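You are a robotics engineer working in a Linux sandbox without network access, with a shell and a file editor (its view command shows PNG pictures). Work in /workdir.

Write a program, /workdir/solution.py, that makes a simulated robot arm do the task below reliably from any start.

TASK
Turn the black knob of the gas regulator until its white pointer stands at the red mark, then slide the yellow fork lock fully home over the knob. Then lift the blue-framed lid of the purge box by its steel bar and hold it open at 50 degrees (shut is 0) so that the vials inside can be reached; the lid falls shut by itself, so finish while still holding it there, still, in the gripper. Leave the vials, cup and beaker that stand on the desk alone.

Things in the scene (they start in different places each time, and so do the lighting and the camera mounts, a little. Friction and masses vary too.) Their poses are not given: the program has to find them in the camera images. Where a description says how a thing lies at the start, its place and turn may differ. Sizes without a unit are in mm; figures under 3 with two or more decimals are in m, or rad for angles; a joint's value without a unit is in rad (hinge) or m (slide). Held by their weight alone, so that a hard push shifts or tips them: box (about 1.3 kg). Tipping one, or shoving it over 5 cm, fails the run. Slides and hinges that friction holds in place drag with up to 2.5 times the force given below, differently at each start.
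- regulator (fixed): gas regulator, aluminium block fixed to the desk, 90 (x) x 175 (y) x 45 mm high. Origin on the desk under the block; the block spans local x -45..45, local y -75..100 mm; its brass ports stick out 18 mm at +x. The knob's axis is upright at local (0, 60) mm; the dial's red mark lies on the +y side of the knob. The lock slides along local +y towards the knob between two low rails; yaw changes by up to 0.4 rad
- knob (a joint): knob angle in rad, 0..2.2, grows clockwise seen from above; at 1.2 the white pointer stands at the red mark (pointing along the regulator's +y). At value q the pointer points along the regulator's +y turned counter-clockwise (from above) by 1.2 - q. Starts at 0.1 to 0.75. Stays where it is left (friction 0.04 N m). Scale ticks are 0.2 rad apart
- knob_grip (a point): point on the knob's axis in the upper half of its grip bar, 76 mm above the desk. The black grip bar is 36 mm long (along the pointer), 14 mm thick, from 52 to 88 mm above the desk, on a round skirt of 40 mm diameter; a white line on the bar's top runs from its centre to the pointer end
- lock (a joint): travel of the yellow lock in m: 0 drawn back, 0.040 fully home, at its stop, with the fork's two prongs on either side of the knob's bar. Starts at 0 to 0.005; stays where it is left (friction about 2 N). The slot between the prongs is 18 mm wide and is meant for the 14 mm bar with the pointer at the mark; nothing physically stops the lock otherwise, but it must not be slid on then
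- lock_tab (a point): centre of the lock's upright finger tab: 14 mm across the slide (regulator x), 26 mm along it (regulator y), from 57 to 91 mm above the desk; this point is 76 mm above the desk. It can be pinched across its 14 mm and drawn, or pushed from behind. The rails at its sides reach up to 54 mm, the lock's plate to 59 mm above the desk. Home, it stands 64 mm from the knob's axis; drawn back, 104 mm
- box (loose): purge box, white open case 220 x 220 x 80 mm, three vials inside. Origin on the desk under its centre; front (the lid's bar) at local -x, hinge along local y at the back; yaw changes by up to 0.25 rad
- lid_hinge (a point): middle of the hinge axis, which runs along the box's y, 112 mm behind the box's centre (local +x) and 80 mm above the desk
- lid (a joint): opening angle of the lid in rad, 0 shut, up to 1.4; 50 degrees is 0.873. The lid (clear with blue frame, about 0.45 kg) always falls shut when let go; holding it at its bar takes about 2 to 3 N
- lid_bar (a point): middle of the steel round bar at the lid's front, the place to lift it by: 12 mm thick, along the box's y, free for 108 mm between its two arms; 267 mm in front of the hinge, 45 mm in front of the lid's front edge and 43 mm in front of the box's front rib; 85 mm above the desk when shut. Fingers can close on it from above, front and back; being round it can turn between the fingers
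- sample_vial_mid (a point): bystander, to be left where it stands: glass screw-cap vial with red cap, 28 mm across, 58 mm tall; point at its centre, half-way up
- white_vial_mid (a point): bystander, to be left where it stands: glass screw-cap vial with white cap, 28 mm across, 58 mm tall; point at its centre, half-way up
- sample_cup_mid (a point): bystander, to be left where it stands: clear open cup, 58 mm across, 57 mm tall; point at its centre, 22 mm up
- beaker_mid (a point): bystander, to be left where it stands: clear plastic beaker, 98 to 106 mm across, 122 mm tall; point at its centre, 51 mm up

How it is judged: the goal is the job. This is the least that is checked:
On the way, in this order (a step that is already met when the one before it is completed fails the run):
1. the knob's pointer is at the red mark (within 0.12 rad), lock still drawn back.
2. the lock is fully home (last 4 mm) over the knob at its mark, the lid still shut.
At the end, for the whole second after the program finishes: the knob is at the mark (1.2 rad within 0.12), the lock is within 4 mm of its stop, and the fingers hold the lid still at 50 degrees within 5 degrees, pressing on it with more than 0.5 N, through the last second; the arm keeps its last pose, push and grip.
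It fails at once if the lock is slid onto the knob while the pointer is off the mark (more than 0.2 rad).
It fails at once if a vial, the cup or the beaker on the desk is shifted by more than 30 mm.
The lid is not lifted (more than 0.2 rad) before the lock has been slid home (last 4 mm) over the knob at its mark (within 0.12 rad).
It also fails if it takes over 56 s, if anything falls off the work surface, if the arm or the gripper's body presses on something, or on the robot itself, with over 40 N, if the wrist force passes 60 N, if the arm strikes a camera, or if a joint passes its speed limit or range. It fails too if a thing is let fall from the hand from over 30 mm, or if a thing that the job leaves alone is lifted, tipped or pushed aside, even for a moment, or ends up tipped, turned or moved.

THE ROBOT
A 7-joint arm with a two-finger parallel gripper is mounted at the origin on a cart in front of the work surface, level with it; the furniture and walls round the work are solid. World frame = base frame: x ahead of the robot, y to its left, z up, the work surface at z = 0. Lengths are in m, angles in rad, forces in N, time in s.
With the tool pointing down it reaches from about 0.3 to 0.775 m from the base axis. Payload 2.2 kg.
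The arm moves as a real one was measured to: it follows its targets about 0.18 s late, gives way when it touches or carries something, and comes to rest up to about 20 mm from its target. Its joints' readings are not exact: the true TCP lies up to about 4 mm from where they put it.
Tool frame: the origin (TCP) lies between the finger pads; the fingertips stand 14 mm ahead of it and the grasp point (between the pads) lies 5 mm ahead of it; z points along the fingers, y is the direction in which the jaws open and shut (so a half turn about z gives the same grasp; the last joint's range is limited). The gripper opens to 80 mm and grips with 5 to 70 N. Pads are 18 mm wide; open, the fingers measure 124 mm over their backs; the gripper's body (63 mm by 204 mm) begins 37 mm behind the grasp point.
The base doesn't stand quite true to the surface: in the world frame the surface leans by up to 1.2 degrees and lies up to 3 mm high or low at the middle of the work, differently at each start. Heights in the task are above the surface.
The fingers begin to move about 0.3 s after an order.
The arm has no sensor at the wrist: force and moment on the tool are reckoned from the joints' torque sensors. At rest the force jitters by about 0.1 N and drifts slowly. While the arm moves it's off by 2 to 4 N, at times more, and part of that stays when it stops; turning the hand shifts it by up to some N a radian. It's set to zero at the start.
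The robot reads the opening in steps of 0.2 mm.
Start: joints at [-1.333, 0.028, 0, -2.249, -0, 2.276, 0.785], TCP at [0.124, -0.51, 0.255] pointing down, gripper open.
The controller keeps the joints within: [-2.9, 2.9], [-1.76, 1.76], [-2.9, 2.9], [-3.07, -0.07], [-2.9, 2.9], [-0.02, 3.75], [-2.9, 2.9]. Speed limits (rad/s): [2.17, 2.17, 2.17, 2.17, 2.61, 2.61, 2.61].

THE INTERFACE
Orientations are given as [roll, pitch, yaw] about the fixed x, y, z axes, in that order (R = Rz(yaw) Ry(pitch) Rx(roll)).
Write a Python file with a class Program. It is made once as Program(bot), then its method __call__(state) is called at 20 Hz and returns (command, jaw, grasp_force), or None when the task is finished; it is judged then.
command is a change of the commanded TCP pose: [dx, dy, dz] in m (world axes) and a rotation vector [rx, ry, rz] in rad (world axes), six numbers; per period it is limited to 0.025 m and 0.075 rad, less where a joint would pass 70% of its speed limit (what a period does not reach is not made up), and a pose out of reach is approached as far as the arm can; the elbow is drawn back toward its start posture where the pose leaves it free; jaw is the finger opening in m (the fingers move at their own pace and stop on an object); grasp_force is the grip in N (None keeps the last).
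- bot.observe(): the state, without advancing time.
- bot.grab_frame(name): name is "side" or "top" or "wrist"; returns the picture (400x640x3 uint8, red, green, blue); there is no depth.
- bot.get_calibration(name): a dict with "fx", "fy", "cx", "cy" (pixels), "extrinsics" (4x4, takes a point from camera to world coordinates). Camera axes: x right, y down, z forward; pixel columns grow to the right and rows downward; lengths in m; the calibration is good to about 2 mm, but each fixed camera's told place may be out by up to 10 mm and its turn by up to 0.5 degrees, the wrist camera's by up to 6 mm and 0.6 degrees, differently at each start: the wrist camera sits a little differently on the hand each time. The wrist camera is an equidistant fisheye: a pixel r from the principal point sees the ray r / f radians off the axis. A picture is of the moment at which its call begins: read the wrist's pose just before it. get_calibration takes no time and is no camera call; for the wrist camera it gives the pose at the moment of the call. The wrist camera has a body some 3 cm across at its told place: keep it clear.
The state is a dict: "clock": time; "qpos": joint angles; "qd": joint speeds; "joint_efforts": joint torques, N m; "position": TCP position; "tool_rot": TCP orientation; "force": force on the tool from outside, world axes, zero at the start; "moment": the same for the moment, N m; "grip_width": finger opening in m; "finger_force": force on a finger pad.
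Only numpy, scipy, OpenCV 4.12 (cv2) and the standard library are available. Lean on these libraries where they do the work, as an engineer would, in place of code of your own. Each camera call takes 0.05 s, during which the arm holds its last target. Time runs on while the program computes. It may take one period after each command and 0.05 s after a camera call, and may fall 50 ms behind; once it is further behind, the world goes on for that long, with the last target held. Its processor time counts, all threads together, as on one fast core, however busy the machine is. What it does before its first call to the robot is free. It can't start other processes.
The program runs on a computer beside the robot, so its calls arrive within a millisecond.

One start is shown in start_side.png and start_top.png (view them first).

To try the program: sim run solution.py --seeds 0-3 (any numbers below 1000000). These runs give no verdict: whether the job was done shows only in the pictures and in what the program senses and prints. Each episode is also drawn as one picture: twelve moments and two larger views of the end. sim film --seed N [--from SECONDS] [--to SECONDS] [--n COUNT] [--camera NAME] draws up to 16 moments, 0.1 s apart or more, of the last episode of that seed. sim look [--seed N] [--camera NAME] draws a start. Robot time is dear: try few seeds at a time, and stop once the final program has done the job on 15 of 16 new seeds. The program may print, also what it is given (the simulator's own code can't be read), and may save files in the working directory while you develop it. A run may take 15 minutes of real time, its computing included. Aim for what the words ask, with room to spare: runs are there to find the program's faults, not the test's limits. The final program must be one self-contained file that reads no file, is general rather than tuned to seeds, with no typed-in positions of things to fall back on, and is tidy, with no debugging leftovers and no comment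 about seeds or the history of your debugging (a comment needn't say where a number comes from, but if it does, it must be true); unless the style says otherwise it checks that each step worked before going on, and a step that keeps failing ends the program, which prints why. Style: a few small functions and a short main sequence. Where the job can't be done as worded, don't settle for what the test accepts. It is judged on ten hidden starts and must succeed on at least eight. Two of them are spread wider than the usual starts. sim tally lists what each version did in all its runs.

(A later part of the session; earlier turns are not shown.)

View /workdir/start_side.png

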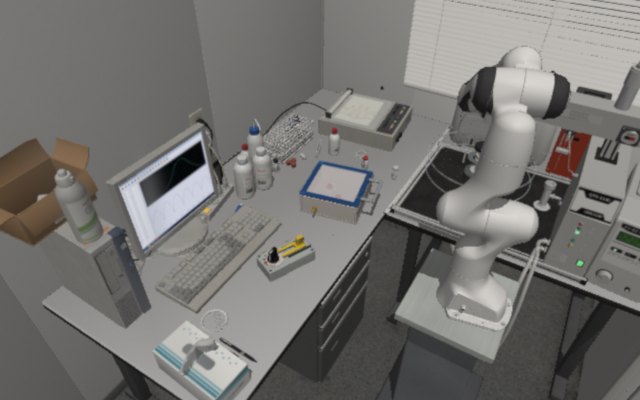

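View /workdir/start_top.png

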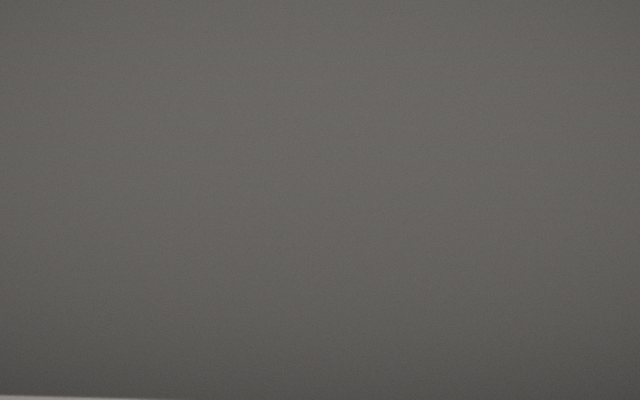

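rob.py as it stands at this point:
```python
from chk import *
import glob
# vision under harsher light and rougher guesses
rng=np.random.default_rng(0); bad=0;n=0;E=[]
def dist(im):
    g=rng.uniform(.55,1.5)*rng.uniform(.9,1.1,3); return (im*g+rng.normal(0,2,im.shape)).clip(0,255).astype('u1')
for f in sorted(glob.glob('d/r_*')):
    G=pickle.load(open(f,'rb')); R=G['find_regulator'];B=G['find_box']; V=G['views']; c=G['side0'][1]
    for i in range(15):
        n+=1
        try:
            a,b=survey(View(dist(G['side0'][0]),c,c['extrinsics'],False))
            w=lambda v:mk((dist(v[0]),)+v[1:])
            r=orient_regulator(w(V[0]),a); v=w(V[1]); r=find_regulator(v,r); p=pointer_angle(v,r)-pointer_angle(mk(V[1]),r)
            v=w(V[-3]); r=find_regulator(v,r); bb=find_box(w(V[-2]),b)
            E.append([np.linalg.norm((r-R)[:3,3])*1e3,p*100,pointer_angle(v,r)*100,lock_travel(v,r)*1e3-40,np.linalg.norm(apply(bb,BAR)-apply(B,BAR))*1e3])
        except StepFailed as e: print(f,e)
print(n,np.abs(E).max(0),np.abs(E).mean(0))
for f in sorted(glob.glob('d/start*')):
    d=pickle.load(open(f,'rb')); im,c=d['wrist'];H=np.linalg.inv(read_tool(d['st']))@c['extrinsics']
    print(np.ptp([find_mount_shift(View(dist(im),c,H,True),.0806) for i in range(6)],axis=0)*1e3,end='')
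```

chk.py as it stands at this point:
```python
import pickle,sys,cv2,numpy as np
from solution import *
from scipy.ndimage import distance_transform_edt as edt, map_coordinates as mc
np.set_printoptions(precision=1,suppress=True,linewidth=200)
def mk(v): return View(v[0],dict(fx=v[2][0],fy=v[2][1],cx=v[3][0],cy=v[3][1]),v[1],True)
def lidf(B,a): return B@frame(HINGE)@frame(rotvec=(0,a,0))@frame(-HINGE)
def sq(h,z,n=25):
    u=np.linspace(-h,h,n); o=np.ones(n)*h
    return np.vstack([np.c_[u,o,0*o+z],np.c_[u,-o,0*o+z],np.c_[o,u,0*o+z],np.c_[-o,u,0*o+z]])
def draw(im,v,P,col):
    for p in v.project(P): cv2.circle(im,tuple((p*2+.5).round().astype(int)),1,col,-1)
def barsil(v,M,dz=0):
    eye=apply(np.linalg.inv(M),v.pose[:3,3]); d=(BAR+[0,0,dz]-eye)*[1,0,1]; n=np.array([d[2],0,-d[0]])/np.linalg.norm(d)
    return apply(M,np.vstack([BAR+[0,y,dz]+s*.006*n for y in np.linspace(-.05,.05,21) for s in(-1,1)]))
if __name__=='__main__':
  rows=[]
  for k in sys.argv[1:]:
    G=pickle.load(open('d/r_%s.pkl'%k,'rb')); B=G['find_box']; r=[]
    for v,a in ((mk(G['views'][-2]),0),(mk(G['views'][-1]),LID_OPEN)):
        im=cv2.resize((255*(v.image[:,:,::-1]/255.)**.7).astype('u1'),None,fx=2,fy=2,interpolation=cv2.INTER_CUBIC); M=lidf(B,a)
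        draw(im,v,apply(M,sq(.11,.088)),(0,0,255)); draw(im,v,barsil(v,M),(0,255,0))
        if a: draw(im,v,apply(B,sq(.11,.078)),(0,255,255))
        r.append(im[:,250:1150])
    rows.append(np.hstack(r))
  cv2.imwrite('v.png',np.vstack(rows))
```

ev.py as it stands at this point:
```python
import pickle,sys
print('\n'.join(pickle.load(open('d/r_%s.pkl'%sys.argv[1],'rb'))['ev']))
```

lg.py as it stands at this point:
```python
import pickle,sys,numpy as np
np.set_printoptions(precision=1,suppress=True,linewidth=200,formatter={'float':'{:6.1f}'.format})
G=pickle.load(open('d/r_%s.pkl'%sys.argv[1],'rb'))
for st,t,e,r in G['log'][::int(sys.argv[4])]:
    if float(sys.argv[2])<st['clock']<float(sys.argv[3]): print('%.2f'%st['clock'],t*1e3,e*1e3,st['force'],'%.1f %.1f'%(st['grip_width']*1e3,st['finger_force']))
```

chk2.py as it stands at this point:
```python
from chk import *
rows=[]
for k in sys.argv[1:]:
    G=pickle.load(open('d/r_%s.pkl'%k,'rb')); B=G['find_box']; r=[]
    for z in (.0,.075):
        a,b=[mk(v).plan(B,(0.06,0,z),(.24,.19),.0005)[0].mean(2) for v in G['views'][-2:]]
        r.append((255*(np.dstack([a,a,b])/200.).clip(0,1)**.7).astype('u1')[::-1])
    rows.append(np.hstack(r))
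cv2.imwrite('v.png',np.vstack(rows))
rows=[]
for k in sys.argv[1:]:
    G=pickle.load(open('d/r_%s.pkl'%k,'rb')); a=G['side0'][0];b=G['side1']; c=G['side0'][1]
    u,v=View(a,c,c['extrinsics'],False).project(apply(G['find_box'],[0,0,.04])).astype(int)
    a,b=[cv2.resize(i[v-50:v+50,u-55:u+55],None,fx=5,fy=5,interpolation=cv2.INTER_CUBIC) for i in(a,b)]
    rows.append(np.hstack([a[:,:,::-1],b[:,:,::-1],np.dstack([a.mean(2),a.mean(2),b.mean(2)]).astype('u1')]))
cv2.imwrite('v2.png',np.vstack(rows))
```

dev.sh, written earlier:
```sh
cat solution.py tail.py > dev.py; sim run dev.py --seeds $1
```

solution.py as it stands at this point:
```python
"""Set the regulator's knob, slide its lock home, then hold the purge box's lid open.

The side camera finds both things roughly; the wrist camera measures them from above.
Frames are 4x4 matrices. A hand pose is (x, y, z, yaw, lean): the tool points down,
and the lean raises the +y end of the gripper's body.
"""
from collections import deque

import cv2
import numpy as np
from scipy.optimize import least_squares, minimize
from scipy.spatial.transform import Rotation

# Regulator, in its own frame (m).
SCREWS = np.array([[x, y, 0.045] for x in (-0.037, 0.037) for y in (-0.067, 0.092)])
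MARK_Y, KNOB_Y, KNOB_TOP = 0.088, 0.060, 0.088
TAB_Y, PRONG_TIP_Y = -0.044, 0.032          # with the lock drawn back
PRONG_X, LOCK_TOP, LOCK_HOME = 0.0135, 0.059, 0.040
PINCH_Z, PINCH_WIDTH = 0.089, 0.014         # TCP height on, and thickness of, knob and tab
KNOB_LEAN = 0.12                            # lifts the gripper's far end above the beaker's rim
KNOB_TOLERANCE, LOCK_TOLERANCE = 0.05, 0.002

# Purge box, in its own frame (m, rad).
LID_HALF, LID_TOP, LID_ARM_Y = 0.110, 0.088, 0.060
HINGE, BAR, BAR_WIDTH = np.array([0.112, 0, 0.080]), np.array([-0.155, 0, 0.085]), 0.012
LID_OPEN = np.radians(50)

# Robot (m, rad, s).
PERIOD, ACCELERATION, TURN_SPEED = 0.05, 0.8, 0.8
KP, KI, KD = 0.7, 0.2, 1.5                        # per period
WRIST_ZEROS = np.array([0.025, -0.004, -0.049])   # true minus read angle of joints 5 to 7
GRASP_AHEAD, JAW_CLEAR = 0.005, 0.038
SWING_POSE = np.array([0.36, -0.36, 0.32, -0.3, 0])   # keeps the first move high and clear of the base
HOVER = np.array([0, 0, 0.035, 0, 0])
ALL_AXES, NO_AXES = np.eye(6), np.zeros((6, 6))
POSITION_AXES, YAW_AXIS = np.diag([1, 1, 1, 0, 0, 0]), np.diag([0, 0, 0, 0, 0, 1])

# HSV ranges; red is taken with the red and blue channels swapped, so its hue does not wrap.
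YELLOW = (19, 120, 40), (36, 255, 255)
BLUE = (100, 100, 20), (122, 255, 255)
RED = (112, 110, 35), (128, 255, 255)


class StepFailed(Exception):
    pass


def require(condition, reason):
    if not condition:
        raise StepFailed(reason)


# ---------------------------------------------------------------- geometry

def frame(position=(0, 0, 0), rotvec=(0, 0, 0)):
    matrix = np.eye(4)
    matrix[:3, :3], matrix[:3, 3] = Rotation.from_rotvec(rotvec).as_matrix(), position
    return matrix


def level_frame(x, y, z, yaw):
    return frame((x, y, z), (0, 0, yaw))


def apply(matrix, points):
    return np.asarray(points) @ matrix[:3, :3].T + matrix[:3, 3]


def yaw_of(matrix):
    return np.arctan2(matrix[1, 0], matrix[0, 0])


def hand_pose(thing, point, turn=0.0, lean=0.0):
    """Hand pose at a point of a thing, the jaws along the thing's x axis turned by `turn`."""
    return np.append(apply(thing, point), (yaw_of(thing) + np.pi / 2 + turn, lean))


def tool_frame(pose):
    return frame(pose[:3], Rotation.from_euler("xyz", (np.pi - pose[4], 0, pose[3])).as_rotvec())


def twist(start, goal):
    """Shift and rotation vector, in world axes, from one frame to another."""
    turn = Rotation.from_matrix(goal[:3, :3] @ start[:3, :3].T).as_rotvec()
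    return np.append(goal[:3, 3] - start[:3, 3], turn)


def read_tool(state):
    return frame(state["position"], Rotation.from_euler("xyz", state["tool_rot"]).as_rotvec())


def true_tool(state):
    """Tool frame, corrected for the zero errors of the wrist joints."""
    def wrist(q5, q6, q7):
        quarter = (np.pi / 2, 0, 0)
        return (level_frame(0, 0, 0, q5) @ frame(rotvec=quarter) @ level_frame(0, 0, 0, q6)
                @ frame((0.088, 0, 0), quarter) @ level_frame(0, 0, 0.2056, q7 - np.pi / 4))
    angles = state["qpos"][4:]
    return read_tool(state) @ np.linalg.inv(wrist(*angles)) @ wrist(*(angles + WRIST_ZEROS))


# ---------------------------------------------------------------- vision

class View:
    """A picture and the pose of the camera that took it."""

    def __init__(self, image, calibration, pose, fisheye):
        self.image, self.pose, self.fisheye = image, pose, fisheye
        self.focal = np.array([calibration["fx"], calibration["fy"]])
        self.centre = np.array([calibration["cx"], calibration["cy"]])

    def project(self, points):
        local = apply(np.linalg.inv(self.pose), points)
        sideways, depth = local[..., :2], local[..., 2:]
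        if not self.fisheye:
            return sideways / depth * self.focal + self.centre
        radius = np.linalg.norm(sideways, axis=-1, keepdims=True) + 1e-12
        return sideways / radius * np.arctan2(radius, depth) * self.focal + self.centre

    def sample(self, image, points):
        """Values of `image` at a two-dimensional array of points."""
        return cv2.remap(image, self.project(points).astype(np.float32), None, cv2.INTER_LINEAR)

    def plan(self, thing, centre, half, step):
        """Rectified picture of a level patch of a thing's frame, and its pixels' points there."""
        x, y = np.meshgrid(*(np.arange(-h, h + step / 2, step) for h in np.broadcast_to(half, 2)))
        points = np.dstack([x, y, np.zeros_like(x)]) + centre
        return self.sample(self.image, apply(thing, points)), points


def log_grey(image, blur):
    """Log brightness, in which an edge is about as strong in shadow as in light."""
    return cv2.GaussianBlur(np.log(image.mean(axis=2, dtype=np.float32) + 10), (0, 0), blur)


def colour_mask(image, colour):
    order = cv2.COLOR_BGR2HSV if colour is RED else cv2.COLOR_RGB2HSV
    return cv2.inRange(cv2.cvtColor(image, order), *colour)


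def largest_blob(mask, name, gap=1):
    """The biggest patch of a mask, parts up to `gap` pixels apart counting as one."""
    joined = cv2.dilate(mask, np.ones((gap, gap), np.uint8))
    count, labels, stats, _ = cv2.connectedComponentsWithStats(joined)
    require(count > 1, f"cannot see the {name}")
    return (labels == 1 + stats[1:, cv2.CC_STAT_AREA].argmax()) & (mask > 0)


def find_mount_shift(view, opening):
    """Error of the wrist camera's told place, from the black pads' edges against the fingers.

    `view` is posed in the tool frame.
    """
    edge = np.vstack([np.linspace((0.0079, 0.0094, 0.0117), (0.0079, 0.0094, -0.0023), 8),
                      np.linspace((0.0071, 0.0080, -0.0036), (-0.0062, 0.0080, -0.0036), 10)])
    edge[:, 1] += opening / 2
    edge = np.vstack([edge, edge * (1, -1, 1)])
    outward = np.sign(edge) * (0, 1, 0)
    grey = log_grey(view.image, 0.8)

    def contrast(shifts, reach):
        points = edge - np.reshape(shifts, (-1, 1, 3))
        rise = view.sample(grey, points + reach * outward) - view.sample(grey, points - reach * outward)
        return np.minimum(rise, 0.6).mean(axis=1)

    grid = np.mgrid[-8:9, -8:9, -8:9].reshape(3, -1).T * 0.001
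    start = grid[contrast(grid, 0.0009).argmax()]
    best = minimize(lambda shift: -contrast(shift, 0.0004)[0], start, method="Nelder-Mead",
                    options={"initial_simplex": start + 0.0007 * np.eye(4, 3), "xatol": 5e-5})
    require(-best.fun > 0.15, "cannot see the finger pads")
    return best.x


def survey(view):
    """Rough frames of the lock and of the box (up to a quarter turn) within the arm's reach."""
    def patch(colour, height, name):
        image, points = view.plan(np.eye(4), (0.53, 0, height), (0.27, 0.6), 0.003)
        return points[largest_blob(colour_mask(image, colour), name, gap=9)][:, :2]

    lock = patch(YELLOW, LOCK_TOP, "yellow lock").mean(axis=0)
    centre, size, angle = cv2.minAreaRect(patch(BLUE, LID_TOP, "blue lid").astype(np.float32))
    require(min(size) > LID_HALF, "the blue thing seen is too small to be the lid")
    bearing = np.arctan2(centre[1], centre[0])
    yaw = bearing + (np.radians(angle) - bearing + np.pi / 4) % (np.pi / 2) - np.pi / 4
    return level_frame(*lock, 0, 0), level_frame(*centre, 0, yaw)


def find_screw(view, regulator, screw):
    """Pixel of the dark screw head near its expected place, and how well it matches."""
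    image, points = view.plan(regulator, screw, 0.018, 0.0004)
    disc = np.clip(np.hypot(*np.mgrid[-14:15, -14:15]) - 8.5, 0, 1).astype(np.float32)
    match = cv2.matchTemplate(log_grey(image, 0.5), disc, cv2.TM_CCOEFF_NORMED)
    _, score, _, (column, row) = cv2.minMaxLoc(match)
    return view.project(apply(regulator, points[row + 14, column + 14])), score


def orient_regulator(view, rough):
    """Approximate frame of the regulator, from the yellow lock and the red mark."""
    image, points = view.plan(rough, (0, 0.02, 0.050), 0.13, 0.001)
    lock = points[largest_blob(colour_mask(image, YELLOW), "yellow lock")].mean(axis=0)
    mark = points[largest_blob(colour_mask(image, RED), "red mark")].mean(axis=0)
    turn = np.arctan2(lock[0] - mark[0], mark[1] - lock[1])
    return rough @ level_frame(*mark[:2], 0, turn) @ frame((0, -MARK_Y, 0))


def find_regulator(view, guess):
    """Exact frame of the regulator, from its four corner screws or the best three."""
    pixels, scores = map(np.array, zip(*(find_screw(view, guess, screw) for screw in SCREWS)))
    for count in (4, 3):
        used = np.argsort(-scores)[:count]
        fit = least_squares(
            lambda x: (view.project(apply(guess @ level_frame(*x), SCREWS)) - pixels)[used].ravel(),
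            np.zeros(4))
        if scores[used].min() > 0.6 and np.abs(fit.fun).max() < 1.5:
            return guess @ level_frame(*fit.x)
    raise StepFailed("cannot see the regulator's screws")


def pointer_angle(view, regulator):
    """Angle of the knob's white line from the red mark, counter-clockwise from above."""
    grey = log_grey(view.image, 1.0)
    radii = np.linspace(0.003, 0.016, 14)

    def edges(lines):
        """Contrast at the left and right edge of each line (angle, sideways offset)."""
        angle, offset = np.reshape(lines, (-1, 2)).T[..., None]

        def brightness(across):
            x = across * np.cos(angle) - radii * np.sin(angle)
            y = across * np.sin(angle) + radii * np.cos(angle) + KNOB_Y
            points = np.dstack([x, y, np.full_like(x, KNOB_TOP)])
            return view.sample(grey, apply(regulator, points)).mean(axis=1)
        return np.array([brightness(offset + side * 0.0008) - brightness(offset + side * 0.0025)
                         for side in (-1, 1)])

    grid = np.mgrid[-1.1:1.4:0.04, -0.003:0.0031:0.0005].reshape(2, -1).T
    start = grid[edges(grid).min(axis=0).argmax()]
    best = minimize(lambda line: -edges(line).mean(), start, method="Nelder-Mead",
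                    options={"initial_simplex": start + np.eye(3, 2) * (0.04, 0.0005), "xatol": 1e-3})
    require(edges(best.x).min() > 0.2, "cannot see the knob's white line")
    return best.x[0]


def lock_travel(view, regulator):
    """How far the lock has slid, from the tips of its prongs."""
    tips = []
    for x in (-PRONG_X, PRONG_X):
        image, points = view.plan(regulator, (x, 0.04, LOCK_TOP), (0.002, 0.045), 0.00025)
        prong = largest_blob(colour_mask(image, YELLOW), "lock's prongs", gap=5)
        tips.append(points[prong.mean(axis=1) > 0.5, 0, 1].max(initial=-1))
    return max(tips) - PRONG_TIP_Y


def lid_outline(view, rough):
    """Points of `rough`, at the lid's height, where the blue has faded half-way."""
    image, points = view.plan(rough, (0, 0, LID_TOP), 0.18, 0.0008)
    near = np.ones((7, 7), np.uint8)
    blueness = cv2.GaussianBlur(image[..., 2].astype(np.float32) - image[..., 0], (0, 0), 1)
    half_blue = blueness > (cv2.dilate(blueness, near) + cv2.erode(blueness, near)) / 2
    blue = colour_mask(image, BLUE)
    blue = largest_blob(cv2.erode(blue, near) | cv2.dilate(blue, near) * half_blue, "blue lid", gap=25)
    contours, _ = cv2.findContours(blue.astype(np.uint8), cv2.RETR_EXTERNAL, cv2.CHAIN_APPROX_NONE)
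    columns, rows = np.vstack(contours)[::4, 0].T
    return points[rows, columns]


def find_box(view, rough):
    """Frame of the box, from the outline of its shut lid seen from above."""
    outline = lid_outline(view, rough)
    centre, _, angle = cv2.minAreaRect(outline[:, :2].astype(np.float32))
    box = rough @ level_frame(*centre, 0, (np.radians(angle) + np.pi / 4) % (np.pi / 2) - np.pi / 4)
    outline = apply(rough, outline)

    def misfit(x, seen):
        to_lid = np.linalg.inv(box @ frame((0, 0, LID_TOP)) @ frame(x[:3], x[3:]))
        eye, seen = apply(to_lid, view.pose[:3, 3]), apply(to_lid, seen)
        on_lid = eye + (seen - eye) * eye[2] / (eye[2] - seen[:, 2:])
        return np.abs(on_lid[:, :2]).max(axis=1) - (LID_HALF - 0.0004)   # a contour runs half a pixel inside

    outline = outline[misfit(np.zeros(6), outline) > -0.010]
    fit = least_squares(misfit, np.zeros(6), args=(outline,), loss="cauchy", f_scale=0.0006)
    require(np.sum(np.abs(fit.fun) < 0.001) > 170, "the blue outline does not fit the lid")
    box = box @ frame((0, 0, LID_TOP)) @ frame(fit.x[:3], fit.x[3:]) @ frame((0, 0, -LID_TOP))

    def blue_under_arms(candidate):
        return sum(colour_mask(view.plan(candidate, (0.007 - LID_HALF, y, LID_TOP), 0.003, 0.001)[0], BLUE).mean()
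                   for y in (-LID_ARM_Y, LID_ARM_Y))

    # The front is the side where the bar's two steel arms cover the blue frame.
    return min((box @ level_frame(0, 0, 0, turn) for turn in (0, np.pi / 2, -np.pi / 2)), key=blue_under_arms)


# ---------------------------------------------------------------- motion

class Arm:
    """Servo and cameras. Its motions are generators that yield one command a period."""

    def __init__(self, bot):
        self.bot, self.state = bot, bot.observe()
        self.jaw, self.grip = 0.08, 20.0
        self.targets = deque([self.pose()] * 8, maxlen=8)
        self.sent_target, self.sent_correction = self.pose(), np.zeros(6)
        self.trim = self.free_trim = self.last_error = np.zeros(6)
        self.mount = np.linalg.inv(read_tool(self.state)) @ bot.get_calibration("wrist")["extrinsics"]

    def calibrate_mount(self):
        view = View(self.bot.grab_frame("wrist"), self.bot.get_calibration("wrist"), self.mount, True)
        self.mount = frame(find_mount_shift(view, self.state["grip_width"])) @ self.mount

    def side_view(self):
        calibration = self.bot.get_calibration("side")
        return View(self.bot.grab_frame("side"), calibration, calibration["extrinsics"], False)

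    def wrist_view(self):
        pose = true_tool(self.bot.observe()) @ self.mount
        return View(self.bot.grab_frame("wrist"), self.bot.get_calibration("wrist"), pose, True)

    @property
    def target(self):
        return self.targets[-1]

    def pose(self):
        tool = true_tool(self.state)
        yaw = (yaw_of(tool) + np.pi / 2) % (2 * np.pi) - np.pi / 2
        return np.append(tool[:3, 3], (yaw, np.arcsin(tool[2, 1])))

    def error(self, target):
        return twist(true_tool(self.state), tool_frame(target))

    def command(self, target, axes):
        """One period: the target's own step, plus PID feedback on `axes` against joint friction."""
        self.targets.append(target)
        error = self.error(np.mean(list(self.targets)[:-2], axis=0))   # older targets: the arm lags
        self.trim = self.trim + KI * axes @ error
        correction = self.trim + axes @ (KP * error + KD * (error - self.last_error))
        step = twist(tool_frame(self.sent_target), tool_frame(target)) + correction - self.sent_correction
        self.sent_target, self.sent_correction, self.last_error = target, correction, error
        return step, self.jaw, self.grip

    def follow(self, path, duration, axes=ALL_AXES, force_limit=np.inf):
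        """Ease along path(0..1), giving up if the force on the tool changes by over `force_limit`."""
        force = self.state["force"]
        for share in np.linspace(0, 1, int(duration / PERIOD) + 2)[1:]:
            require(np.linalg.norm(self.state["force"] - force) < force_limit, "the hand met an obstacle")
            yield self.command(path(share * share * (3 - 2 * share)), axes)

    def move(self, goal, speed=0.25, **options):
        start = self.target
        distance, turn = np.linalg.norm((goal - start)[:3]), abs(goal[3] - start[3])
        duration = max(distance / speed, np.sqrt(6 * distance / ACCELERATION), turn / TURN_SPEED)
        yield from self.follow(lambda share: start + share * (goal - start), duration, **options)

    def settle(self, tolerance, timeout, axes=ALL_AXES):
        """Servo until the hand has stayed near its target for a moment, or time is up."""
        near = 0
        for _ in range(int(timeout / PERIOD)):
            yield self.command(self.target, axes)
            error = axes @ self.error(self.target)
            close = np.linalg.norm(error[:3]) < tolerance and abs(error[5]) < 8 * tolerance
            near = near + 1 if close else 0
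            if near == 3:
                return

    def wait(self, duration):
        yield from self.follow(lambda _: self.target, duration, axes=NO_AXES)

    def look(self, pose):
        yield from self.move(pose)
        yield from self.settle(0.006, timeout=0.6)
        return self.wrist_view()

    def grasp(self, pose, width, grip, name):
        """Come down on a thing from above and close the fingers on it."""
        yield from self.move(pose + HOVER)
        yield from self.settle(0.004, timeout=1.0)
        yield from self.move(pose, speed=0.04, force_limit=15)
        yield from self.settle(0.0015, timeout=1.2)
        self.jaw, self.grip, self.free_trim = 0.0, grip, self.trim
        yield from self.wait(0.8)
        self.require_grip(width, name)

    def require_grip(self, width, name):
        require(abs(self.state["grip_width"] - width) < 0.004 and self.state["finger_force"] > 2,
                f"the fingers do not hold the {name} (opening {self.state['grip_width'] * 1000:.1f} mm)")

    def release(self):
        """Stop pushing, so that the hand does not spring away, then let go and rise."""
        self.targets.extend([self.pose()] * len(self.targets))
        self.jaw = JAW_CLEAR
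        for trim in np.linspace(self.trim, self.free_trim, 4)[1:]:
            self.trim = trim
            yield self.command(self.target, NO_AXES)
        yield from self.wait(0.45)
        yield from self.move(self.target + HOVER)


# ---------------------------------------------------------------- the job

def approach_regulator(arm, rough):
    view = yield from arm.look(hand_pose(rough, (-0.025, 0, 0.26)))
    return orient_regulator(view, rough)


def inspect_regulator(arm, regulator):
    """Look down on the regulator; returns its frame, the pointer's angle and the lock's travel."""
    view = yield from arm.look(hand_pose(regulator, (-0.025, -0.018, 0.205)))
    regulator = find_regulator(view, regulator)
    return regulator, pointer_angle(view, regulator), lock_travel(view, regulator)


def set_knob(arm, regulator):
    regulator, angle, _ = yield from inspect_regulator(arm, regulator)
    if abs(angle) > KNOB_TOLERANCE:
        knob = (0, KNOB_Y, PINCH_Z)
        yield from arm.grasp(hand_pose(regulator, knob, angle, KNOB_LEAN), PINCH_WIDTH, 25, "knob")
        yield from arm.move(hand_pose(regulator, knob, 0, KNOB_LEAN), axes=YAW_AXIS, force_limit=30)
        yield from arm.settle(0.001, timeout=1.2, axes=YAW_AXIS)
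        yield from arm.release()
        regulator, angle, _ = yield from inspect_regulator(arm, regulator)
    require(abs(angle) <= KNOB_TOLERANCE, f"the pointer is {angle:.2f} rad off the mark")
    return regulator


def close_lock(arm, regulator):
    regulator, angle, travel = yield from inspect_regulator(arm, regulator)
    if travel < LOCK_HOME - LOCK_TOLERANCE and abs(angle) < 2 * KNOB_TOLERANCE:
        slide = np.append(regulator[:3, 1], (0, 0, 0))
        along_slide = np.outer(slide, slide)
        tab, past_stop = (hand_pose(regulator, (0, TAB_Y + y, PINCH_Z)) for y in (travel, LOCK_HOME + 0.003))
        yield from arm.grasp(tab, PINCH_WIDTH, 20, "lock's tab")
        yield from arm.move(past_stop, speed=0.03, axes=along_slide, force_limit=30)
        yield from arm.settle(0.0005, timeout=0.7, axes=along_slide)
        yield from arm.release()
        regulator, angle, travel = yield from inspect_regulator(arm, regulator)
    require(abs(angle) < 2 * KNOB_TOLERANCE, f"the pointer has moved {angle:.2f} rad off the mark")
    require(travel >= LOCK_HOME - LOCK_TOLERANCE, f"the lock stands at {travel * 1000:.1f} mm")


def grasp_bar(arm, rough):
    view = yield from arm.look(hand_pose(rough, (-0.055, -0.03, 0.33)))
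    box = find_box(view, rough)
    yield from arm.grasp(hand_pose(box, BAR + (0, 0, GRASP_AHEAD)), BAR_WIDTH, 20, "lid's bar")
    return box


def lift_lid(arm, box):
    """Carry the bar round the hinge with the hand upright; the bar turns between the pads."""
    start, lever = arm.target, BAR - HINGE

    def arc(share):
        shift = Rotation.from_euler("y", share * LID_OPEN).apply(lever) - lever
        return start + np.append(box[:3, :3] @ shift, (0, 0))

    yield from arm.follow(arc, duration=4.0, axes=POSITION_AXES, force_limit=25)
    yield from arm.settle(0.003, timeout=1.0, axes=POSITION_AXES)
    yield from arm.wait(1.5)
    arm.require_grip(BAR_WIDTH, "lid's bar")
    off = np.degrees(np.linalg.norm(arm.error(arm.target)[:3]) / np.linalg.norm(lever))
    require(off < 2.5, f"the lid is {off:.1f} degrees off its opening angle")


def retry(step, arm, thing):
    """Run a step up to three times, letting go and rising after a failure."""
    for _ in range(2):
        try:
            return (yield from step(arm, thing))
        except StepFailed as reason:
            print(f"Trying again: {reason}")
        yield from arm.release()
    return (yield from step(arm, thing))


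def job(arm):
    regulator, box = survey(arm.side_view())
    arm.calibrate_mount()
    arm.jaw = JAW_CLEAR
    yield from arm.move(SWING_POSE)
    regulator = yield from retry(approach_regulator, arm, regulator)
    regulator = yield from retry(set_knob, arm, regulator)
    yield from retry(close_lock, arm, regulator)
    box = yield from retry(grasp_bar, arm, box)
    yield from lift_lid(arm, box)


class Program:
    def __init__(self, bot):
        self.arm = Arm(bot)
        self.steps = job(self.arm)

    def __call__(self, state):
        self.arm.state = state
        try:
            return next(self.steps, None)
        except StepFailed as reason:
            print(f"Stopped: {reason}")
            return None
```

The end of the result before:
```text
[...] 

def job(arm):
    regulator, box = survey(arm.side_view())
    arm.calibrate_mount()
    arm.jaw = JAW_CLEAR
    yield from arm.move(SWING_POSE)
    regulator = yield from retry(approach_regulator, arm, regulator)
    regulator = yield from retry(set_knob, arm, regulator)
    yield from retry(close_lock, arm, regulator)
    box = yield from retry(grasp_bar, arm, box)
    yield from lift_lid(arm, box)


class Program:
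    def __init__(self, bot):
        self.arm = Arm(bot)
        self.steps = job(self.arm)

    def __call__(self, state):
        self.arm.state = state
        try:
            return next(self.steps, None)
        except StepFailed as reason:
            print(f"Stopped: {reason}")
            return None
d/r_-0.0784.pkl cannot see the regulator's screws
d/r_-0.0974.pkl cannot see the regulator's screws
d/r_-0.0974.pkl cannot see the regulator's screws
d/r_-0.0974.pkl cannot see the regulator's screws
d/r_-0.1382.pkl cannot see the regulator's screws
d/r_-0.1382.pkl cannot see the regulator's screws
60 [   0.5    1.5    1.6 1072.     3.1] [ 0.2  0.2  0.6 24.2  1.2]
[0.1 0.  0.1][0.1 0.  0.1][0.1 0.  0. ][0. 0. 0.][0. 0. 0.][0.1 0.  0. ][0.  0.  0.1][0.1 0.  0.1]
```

```bash
cd /workdir; python3 - <<'E'
s=open('solution.py').read()
def rep(a,b):
    global s
    assert s.count(a)==1,(a,s.count(a)); s=s.replace(a,b)
rep('''"""A picture and the pose of the camera that took it."""''','''"""A picture, white-balanced on the mostly grey scene, and the pose of its camera."""''')
rep('''        self.image, self.pose, self.fisheye = image, pose, fisheye
''','''        pixels = image[::8, ::8].reshape(-1, 3) + 1.0
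        tint = np.median(pixels / pixels.mean(axis=1, keepdims=True), axis=0)
        self.image, self.pose, self.fisheye = cv2.transform(image, np.diag(1 / tint)), pose, fisheye
''')
rep('''        tips.append(points[prong.mean(axis=1) > 0.5, 0, 1].max(initial=-1))
    return max(tips) - PRONG_TIP_Y
''','''        tips.extend(points[prong.mean(axis=1) > 0.5, 0, 1])
    travel = max(tips, default=-np.inf) - PRONG_TIP_Y
    require(-0.004 < travel < LOCK_HOME + 0.004, "cannot see the tips of the lock's prongs")
    return travel
''')
rep('''        return np.abs(on_lid[:, :2]).max(axis=1) - (LID_HALF - 0.0004)   # a contour runs half a pixel inside
''','''        # A contour runs half a pixel inside the true edge.
        return np.abs(on_lid[:, :2]).max(axis=1) + 0.0004 - LID_HALF
''')
rep('''        return sum(colour_mask(view.plan(candidate, (0.007 - LID_HALF, y, LID_TOP), 0.003, 0.001)[0], BLUE).mean()
                   for y in (-LID_ARM_Y, LID_ARM_Y))
''','''        patches = [view.plan(candidate, (0.007 - LID_HALF, y, LID_TOP), 0.003, 0.001)[0]
                   for y in (-LID_ARM_Y, LID_ARM_Y)]
        return colour_mask(np.vstack(patches), BLUE).mean()
''')
open('solution.py','w').write(s)
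E
python3 rob.py; python3 - <<'E'
import sys; sys.argv=['x']
from chk import *
import glob
for f in sorted(glob.glob('d/r_*')):
    G=pickle.load(open(f,'rb')); R=G['find_regulator']; v=mk(G['views'][1]); c=G['side0'][1]
    a,b=survey(View(G['side0'][0],c,c['extrinsics'],False)); g=orient_regulator(mk(G['views'][0]),a)
    print(f,(apply(g,SCREWS)-apply(R,SCREWS))[:,:2].ravel()*1e3,[round(find_screw(v,g,s)[1],2) for s in SCREWS])
    for p in ((.0135,.02,.059),(-.0135,-.01,.059),(0,-.044,.091),(0,.088,.045),(.052,.057,.025)):
        print(cv2.cvtColor(v.plan(R,p,.001,.001)[0],cv2.COLOR_RGB2HSV)[1,1],end='')
    print()
E
```

```text
60 [ 0.6  3.   2.  34.7  3.1] [0.2 0.3 0.6 0.7 1. ]
[0.1 0.  0.1][0.2 0.  0.1][0.1 0.  0.1][0.1 0.  0.1][0. 0. 0.][0.  0.  0.1][0.  0.  0.1][0.1 0.  0. ]d/r_-0.0784.pkl [-0.3  0.1 -0.   0.1 -0.3 -0.1  0.  -0.1] [0.9, 0.92, 0.91, 0.93]
[ 23 132 120][ 24 151 196][ 24 153 198][  1 151 165][ 17 117 144]
d/r_-0.0954.pkl [1.4 0.8 0.4 1.  1.5 1.2 0.5 1.5] [0.9, 0.93, 0.9, 0.92]
[ 23 163 174][ 23 163 172][ 23 163 171][  0 169 155][ 18 137 141]
d/r_-0.0974.pkl [ 2.2 -0.6  0.3  0.2  2.6  0.3  0.7  1.1] [0.92, 0.94, 0.93, 0.94]
[ 29 149 152][ 23 167 116][ 23 167 125][  1 172 150][ 20 131 128]
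d/r_-0.1382.pkl [-3.4 -0.6 -0.5  1.  -2.7 -1.9  0.2 -0.4] [0.9, 0.94, 0.79, 0.93]
[ 24 147 213][ 23 158  97][ 22 155  97][  0 168 185][ 19 135 153]
```

```bash
cd /workdir; sed -i 's/^YELLOW = .*/YELLOW = (15, 100, 40), (40, 255, 255)/' solution.py; python3 rob.py; echo; rm d/r_*; sh dev.sh 0,100-102 | grep -v -e find_regulator -e drawn; python3 chk3.py
```

View /workdir/v.png

```text
60 [0.5 1.3 1.8 0.3 3.1] [0.2 0.2 0.5 0.1 1. ]
[0.1 0.  0.1][0.2 0.  0.1][0.1 0.  0.1][0.1 0.  0.1][0. 0. 0.][0.  0.  0.1][0.  0.  0.1][0.1 0.  0. ]
seed 0: ran (33.3 s, 0.1 s of it while the program computed)
  peaks (forces smoothed over 0.04 s; joint_speed as a share of its limit): {'wrist_N': 10.81, 'joint_speed': 0.47}
  printed:
    0.00 find_mount_shift [ 0.0032 -0.003   0.0026]
    5.35 pointer_angle 0.8705
    5.35 lock_travel 0.0003
    12.35 pointer_angle -0.0041
    12.35 lock_travel 0.0003
    12.65 pointer_angle 0.0052
    12.65 lock_travel 0.0
    20.00 pointer_angle -0.005
    20.00 lock_travel 0.04
    22.30 find_box [ 0.6256 -0.1821 -0.001   0.1917  0.0053 -0.0216]
    end 31.9 key -0.1148 w 0.011349999999999999 qd 0.001518486090703756
seed 100: ran (34.01 s, 0.06 s of it while the program computed)
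  peaks (forces smoothed over 0.04 s; joint_speed as a share of its limit): {'wrist_N': 9.24, 'joint_speed': 0.54}
  printed:
    0.00 find_mount_shift [0.0035 0.     0.001 ]
    5.26 pointer_angle 0.955
    5.26 lock_travel 0.001
    12.51 pointer_angle -0.0002
    12.51 lock_travel 0.0013
    12.81 pointer_angle 0.0046
    12.81 lock_travel 0.0013
    20.11 pointer_angle -0.0033
    20.11 lock_travel 0.0398
    22.41 find_box [ 0.6064 -0.2706 -0.0024  0.4131  0.0251 -0.0051]
    end 32.6083 key -0.0949 w 0.011349999999999999 qd 0.0015545642771953385
seed 101: ran (32.61 s, 0.06 s of it while the program computed)
  peaks (forces smoothed over 0.04 s; joint_speed as a share of its limit): {'wrist_N': 11.78, 'joint_speed': 0.43}
  printed:
    0.00 find_mount_shift [ 0.0026 -0.0011  0.0022]
    5.06 pointer_angle 0.5322
    5.06 lock_travel 0.0035
    12.21 pointer_angle 0.001
    12.21 lock_travel 0.0038
    12.51 pointer_angle 0.0107
    12.51 lock_travel 0.0038
    19.76 pointer_angle 0.0073
    19.76 lock_travel 0.0403
    21.86 find_box [ 0.5666 -0.2002 -0.0029 -0.1239 -0.0232 -0.0068]
    end 31.2083 key -0.1087 w 0.011349999999999999 qd 0.00294045757720679
seed 102: ran (32.96 s, 0.06 s of it while the program computed)
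  peaks (forces smoothed over 0.04 s; joint_speed as a share of its limit): {'wrist_N': 13.18, 'joint_speed': 0.46}
  printed:
    0.00 find_mount_shift [-0.0018  0.0004 -0.0055]
    5.16 pointer_angle 0.9006
    5.16 lock_travel 0.0035
    12.26 pointer_angle 0.0136
    12.26 lock_travel 0.0038
    12.56 pointer_angle 0.009
    12.56 lock_travel 0.0038
    19.81 pointer_angle 0.0016
    19.81 lock_travel 0.04
    22.16 find_box [ 0.523  -0.2179 -0.005   0.0439 -0.0074 -0.0178]
    end 31.5583 key -0.0797 w 0.011349999999999999 qd 0.000519060445862622
4 run
-0.1148 shift 4 lid(vis) 48.8 lid(arm) 50.1 | body end z 129.8 | last s move 0.01 mm, pad 20 N
-0.0797 shift 2 lid(vis) 49.1 lid(arm) 50.6 | body end z 129.0 | last s move 0.01 mm, pad 20 N
-0.1087 shift 2 lid(vis) 49.1 lid(arm) 50.5 | body end z 130.9 | last s move 0.01 mm, pad 20 N
-0.0949 shift 12 lid(vis) 46.4 lid(arm) 50.2 | body end z 128.1 | last s move 0.17 mm, pad 20 N
```

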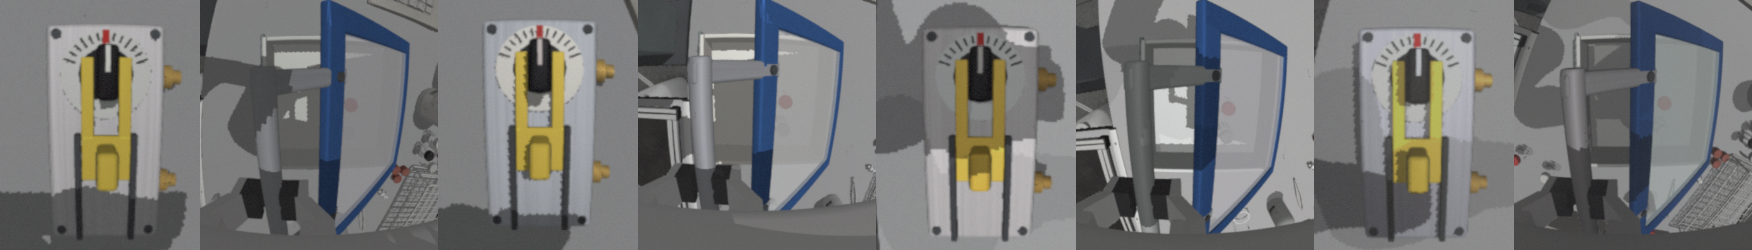

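```bash
cd /workdir; python3 ev.py -0.0949 | tail -9; python3 lg.py -0.0949 25 33 4; python3 chk2.py -0.0949 -0.1148; python3 chk.py -0.0949
```

View /workdir/v.png

View /workdir/v2.png

```text
22.41 settle 0.20 err [-2.   0.2  0.9  3.7 -3.9 -0.1] w 37.9 F [ 1.4  0.6 -0.3]
24.41 follow 2.00 err [-2.6 -3.2 -4.7 -5.4  2.5 43. ] w 37.9 F [-4.   0.5 -0.8]
24.56 settle 0.15 err [-0.7 -1.2 -0.  -7.7  2.2  8.1] w 37.9 F [ 0.7 -0.2  0.8]
25.46 follow 0.90 err [ 1.7 -0.9 -2.8 -0.2 -0.6 -4.1] w 37.9 F [-0.2  2.2  1.7]
26.01 settle 0.55 err [ 0.9 -0.3 -0.5  0.7  2.  -5.1] w 37.9 F [ 0.2  0.6 -1.3]
26.86 follow 0.85 err [ 0.9  0.  -0.4  0.2  2.3 -9.3] w 11.3 F [-1.2  0.8  2. ]
30.91 follow 4.05 err [  1.5   0.8   0.6  -7.9  10.  -27. ] w 11.3 F [-1.9 -2.9 -2.5]
31.06 settle 0.15 err [ -0.1   0.4  -0.3  -7.8  10.2 -27.3] w 11.3 F [-0.2 -0.4  0. ]
32.61 follow 1.55 err [ -0.5   0.2  -0.7  -7.8  10.2 -27.7] w 11.3 F [-0.1 -0.3  0.1]
25.11 [ 466.7 -333.3   99.9 1983.9    0.0] [   0.4   -0.4    5.4   -1.2    2.5   -3.2] [  -2.1    6.5    1.3] 37.9 0.0
25.31 [ 466.7 -333.3   92.1 1983.9    0.0] [   1.1   -1.2    8.3   -0.6   -0.4   -4.9] [  -1.8    7.8    0.4] 37.9 0.0
25.51 [ 466.7 -333.3   90.9 1983.9    0.0] [   1.9   -0.9    5.1   -0.4   -0.9   -3.8] [  -2.2    8.1    1.6] 37.9 0.0
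25.71 [ 466.7 -333.3   90.9 1983.9    0.0] [   1.8   -1.1    0.6   -0.3   -0.1   -4.7] [  -1.6    7.8    1.6] 37.9 0.0
25.91 [ 466.7 -333.3   90.9 1983.9    0.0] [   1.2   -0.7   -0.2    0.2    1.3   -5.1] [  -1.5    8.1    1.1] 37.9 0.0
26.11 [ 466.7 -333.3   90.9 1983.9    0.0] [   0.7   -0.1   -0.6    0.8    2.4   -5.3] [  -1.7    8.4    0.9] 37.9 0.0
26.31 [ 466.7 -333.3   90.9 1983.9    0.0] [   0.7   -0.2   -0.5    0.6    2.3   -6.9] [  -1.9    8.4    0.9] 37.9 0.0
26.51 [ 466.7 -333.3   90.9 1983.9    0.0] [   0.8   -0.1   -0.4    0.5    2.3   -7.9] [  -1.7    8.3    0.8] 22.2 0.0
26.71 [ 466.7 -333.3   90.9 1983.9    0.0] [   0.9    0.0   -0.4    0.3    2.3   -8.7] [  -2.9    9.3    2.3] 11.3 20.0
26.91 [ 466.7 -333.3   91.3 1983.9    0.0] [   0.9    0.0   -0.4    0.2    2.3   -9.5] [  -3.0    9.2    3.1] 11.3 20.0
27.11 [ 466.9 -333.3   94.5 1983.9    0.0] [   0.8    0.0   -0.4    0.3    2.3  -10.5] [  -3.8    9.4    3.3] 11.3 20.0
27.31 [ 467.3 -333.2  100.6 1983.9    0.0] [   0.8    0.1    0.5    0.7    2.4  -11.6] [  -3.5    9.0   -0.1] 11.3 20.0
27.51 [ 468.1 -333.0  109.3 1983.9    0.0] [  -0.1    1.0    3.2    2.6    3.7  -13.4] [  -4.8    8.4   -2.2] 11.3 20.0
27.71 [ 469.4 -332.6  120.1 1983.9    0.0] [  -1.2    1.7    0.7    1.4    1.5  -16.9] [  -4.0    6.2   -1.4] 11.3 20.0
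27.91 [ 471.5 -331.9  132.7 1983.9    0.0] [  -1.7    1.3   -5.9    1.1    2.9  -17.5] [  -4.1    6.8   -1.6] 11.3 20.0
28.11 [ 474.6 -330.8  146.8 1983.9    0.0] [  -1.9    1.0   -7.4    2.1    6.1  -17.6] [  -3.9    5.1   -1.8] 11.3 20.0
28.31 [ 478.6 -329.2  161.8 1983.9    0.0] [  -2.2    0.7   -8.5    1.1    6.7  -17.8] [  -4.1    4.9   -0.6] 11.3 20.0
28.51 [ 483.7 -327.2  177.3 1983.9    0.0] [  -2.7    0.2  -10.3    0.1    8.6  -18.0] [  -3.5    3.8   -2.1] 11.3 20.0
28.71 [ 490.0 -324.8  192.9 1983.9    0.0] [  -2.8   -0.3  -10.0   -1.5    9.3  -18.1] [  -5.0    3.5   -2.0] 11.3 20.0
28.91 [ 497.2 -321.8  208.3 1983.9    0.0] [  -3.1   -0.8  -10.3   -3.7    8.7  -18.2] [  -5.5    5.0   -1.6] 11.3 20.0
29.11 [ 505.2 -318.6  223.1 1983.9    0.0] [  -3.9   -1.7  -10.5   -4.8    8.6  -18.7] [  -4.8    6.2   -1.6] 11.3 20.0
29.31 [ 513.9 -315.0  236.9 1983.9    0.0] [  -4.7   -2.5   -9.6   -6.0    8.4  -19.6] [  -6.3    6.3   -3.3] 11.3 20.0
29.51 [ 522.8 -311.3  249.4 1983.9    0.0] [  -5.3   -2.8   -9.1   -7.4    8.0  -20.6] [  -5.6    6.7   -1.9] 11.3 20.0
29.71 [ 531.7 -307.6  260.6 1983.9    0.0] [  -5.6   -2.9   -8.4   -8.1    8.2  -21.8] [  -5.4    5.8   -1.9] 11.3 20.0
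29.91 [ 540.2 -304.0  270.1 1983.9    0.0] [  -5.3   -3.1   -8.2   -8.0    9.6  -22.8] [  -3.5    4.7   -2.2] 11.3 20.0
30.11 [ 547.8 -300.8  278.0 1983.9    0.0] [  -5.0   -3.4   -8.4   -5.6   15.0  -23.9] [  -2.1    5.3   -1.7] 11.3 20.0
30.31 [ 554.2 -298.1  284.1 1983.9    0.0] [  -3.3   -2.9   -6.7   -5.9   14.8  -24.4] [  -4.4    6.3   -0.7] 11.3 20.0
30.51 [ 559.1 -296.0  288.4 1983.9    0.0] [  -2.1   -2.5   -5.7   -7.8   11.4  -24.5] [  -4.7    7.3    0.6] 11.3 20.0
30.71 [ 562.0 -294.8  290.9 1983.9    0.0] [  -1.9   -1.6   -4.3   -7.8   11.0  -25.5] [  -4.4    6.7    0.7] 11.3 20.0
30.91 [ 562.6 -294.5  291.5 1983.9    0.0] [  -1.1   -0.3   -1.7   -7.9   10.0  -27.0] [  -4.9    6.3    0.4] 11.3 20.0
31.11 [ 562.6 -294.5  291.5 1983.9    0.0] [  -0.6    0.2   -0.7   -7.7   10.3  -27.4] [  -4.9    5.9    0.5] 11.3 20.0
31.31 [ 562.6 -294.5  291.5 1983.9    0.0] [  -0.3    0.3   -0.5   -7.8   10.1  -27.5] [  -5.1    6.0    0.5] 11.3 20.0
31.51 [ 562.6 -294.5  291.5 1983.9    0.0] [  -0.3    0.3   -0.5   -7.9    9.9  -27.5] [  -5.1    6.0    0.5] 11.3 20.0
31.71 [ 562.6 -294.5  291.5 1983.9    0.0] [  -0.3    0.3   -0.5   -7.9    9.9  -27.5] [  -5.1    5.9    0.6] 11.3 20.0
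31.91 [ 562.6 -294.5  291.5 1983.9    0.0] [  -0.3    0.3   -0.5   -7.9    9.9  -27.5] [  -5.1    5.9    0.5] 11.3 20.0
32.11 [ 562.6 -294.5  291.5 1983.9    0.0] [  -0.4    0.2   -0.5   -7.9   10.0  -27.6] [  -5.1    5.9    0.6] 11.3 20.0
32.31 [ 562.6 -294.5  291.5 1983.9    0.0] [  -0.4    0.2   -0.6   -7.8   10.1  -27.6] [  -5.0    5.7    0.5] 11.3 20.0
32.51 [ 562.6 -294.5  291.5 1983.9    0.0] [  -0.5    0.2   -0.6   -7.8   10.2  -27.7] [  -5.1    5.5    0.4] 11.3 20.0
```

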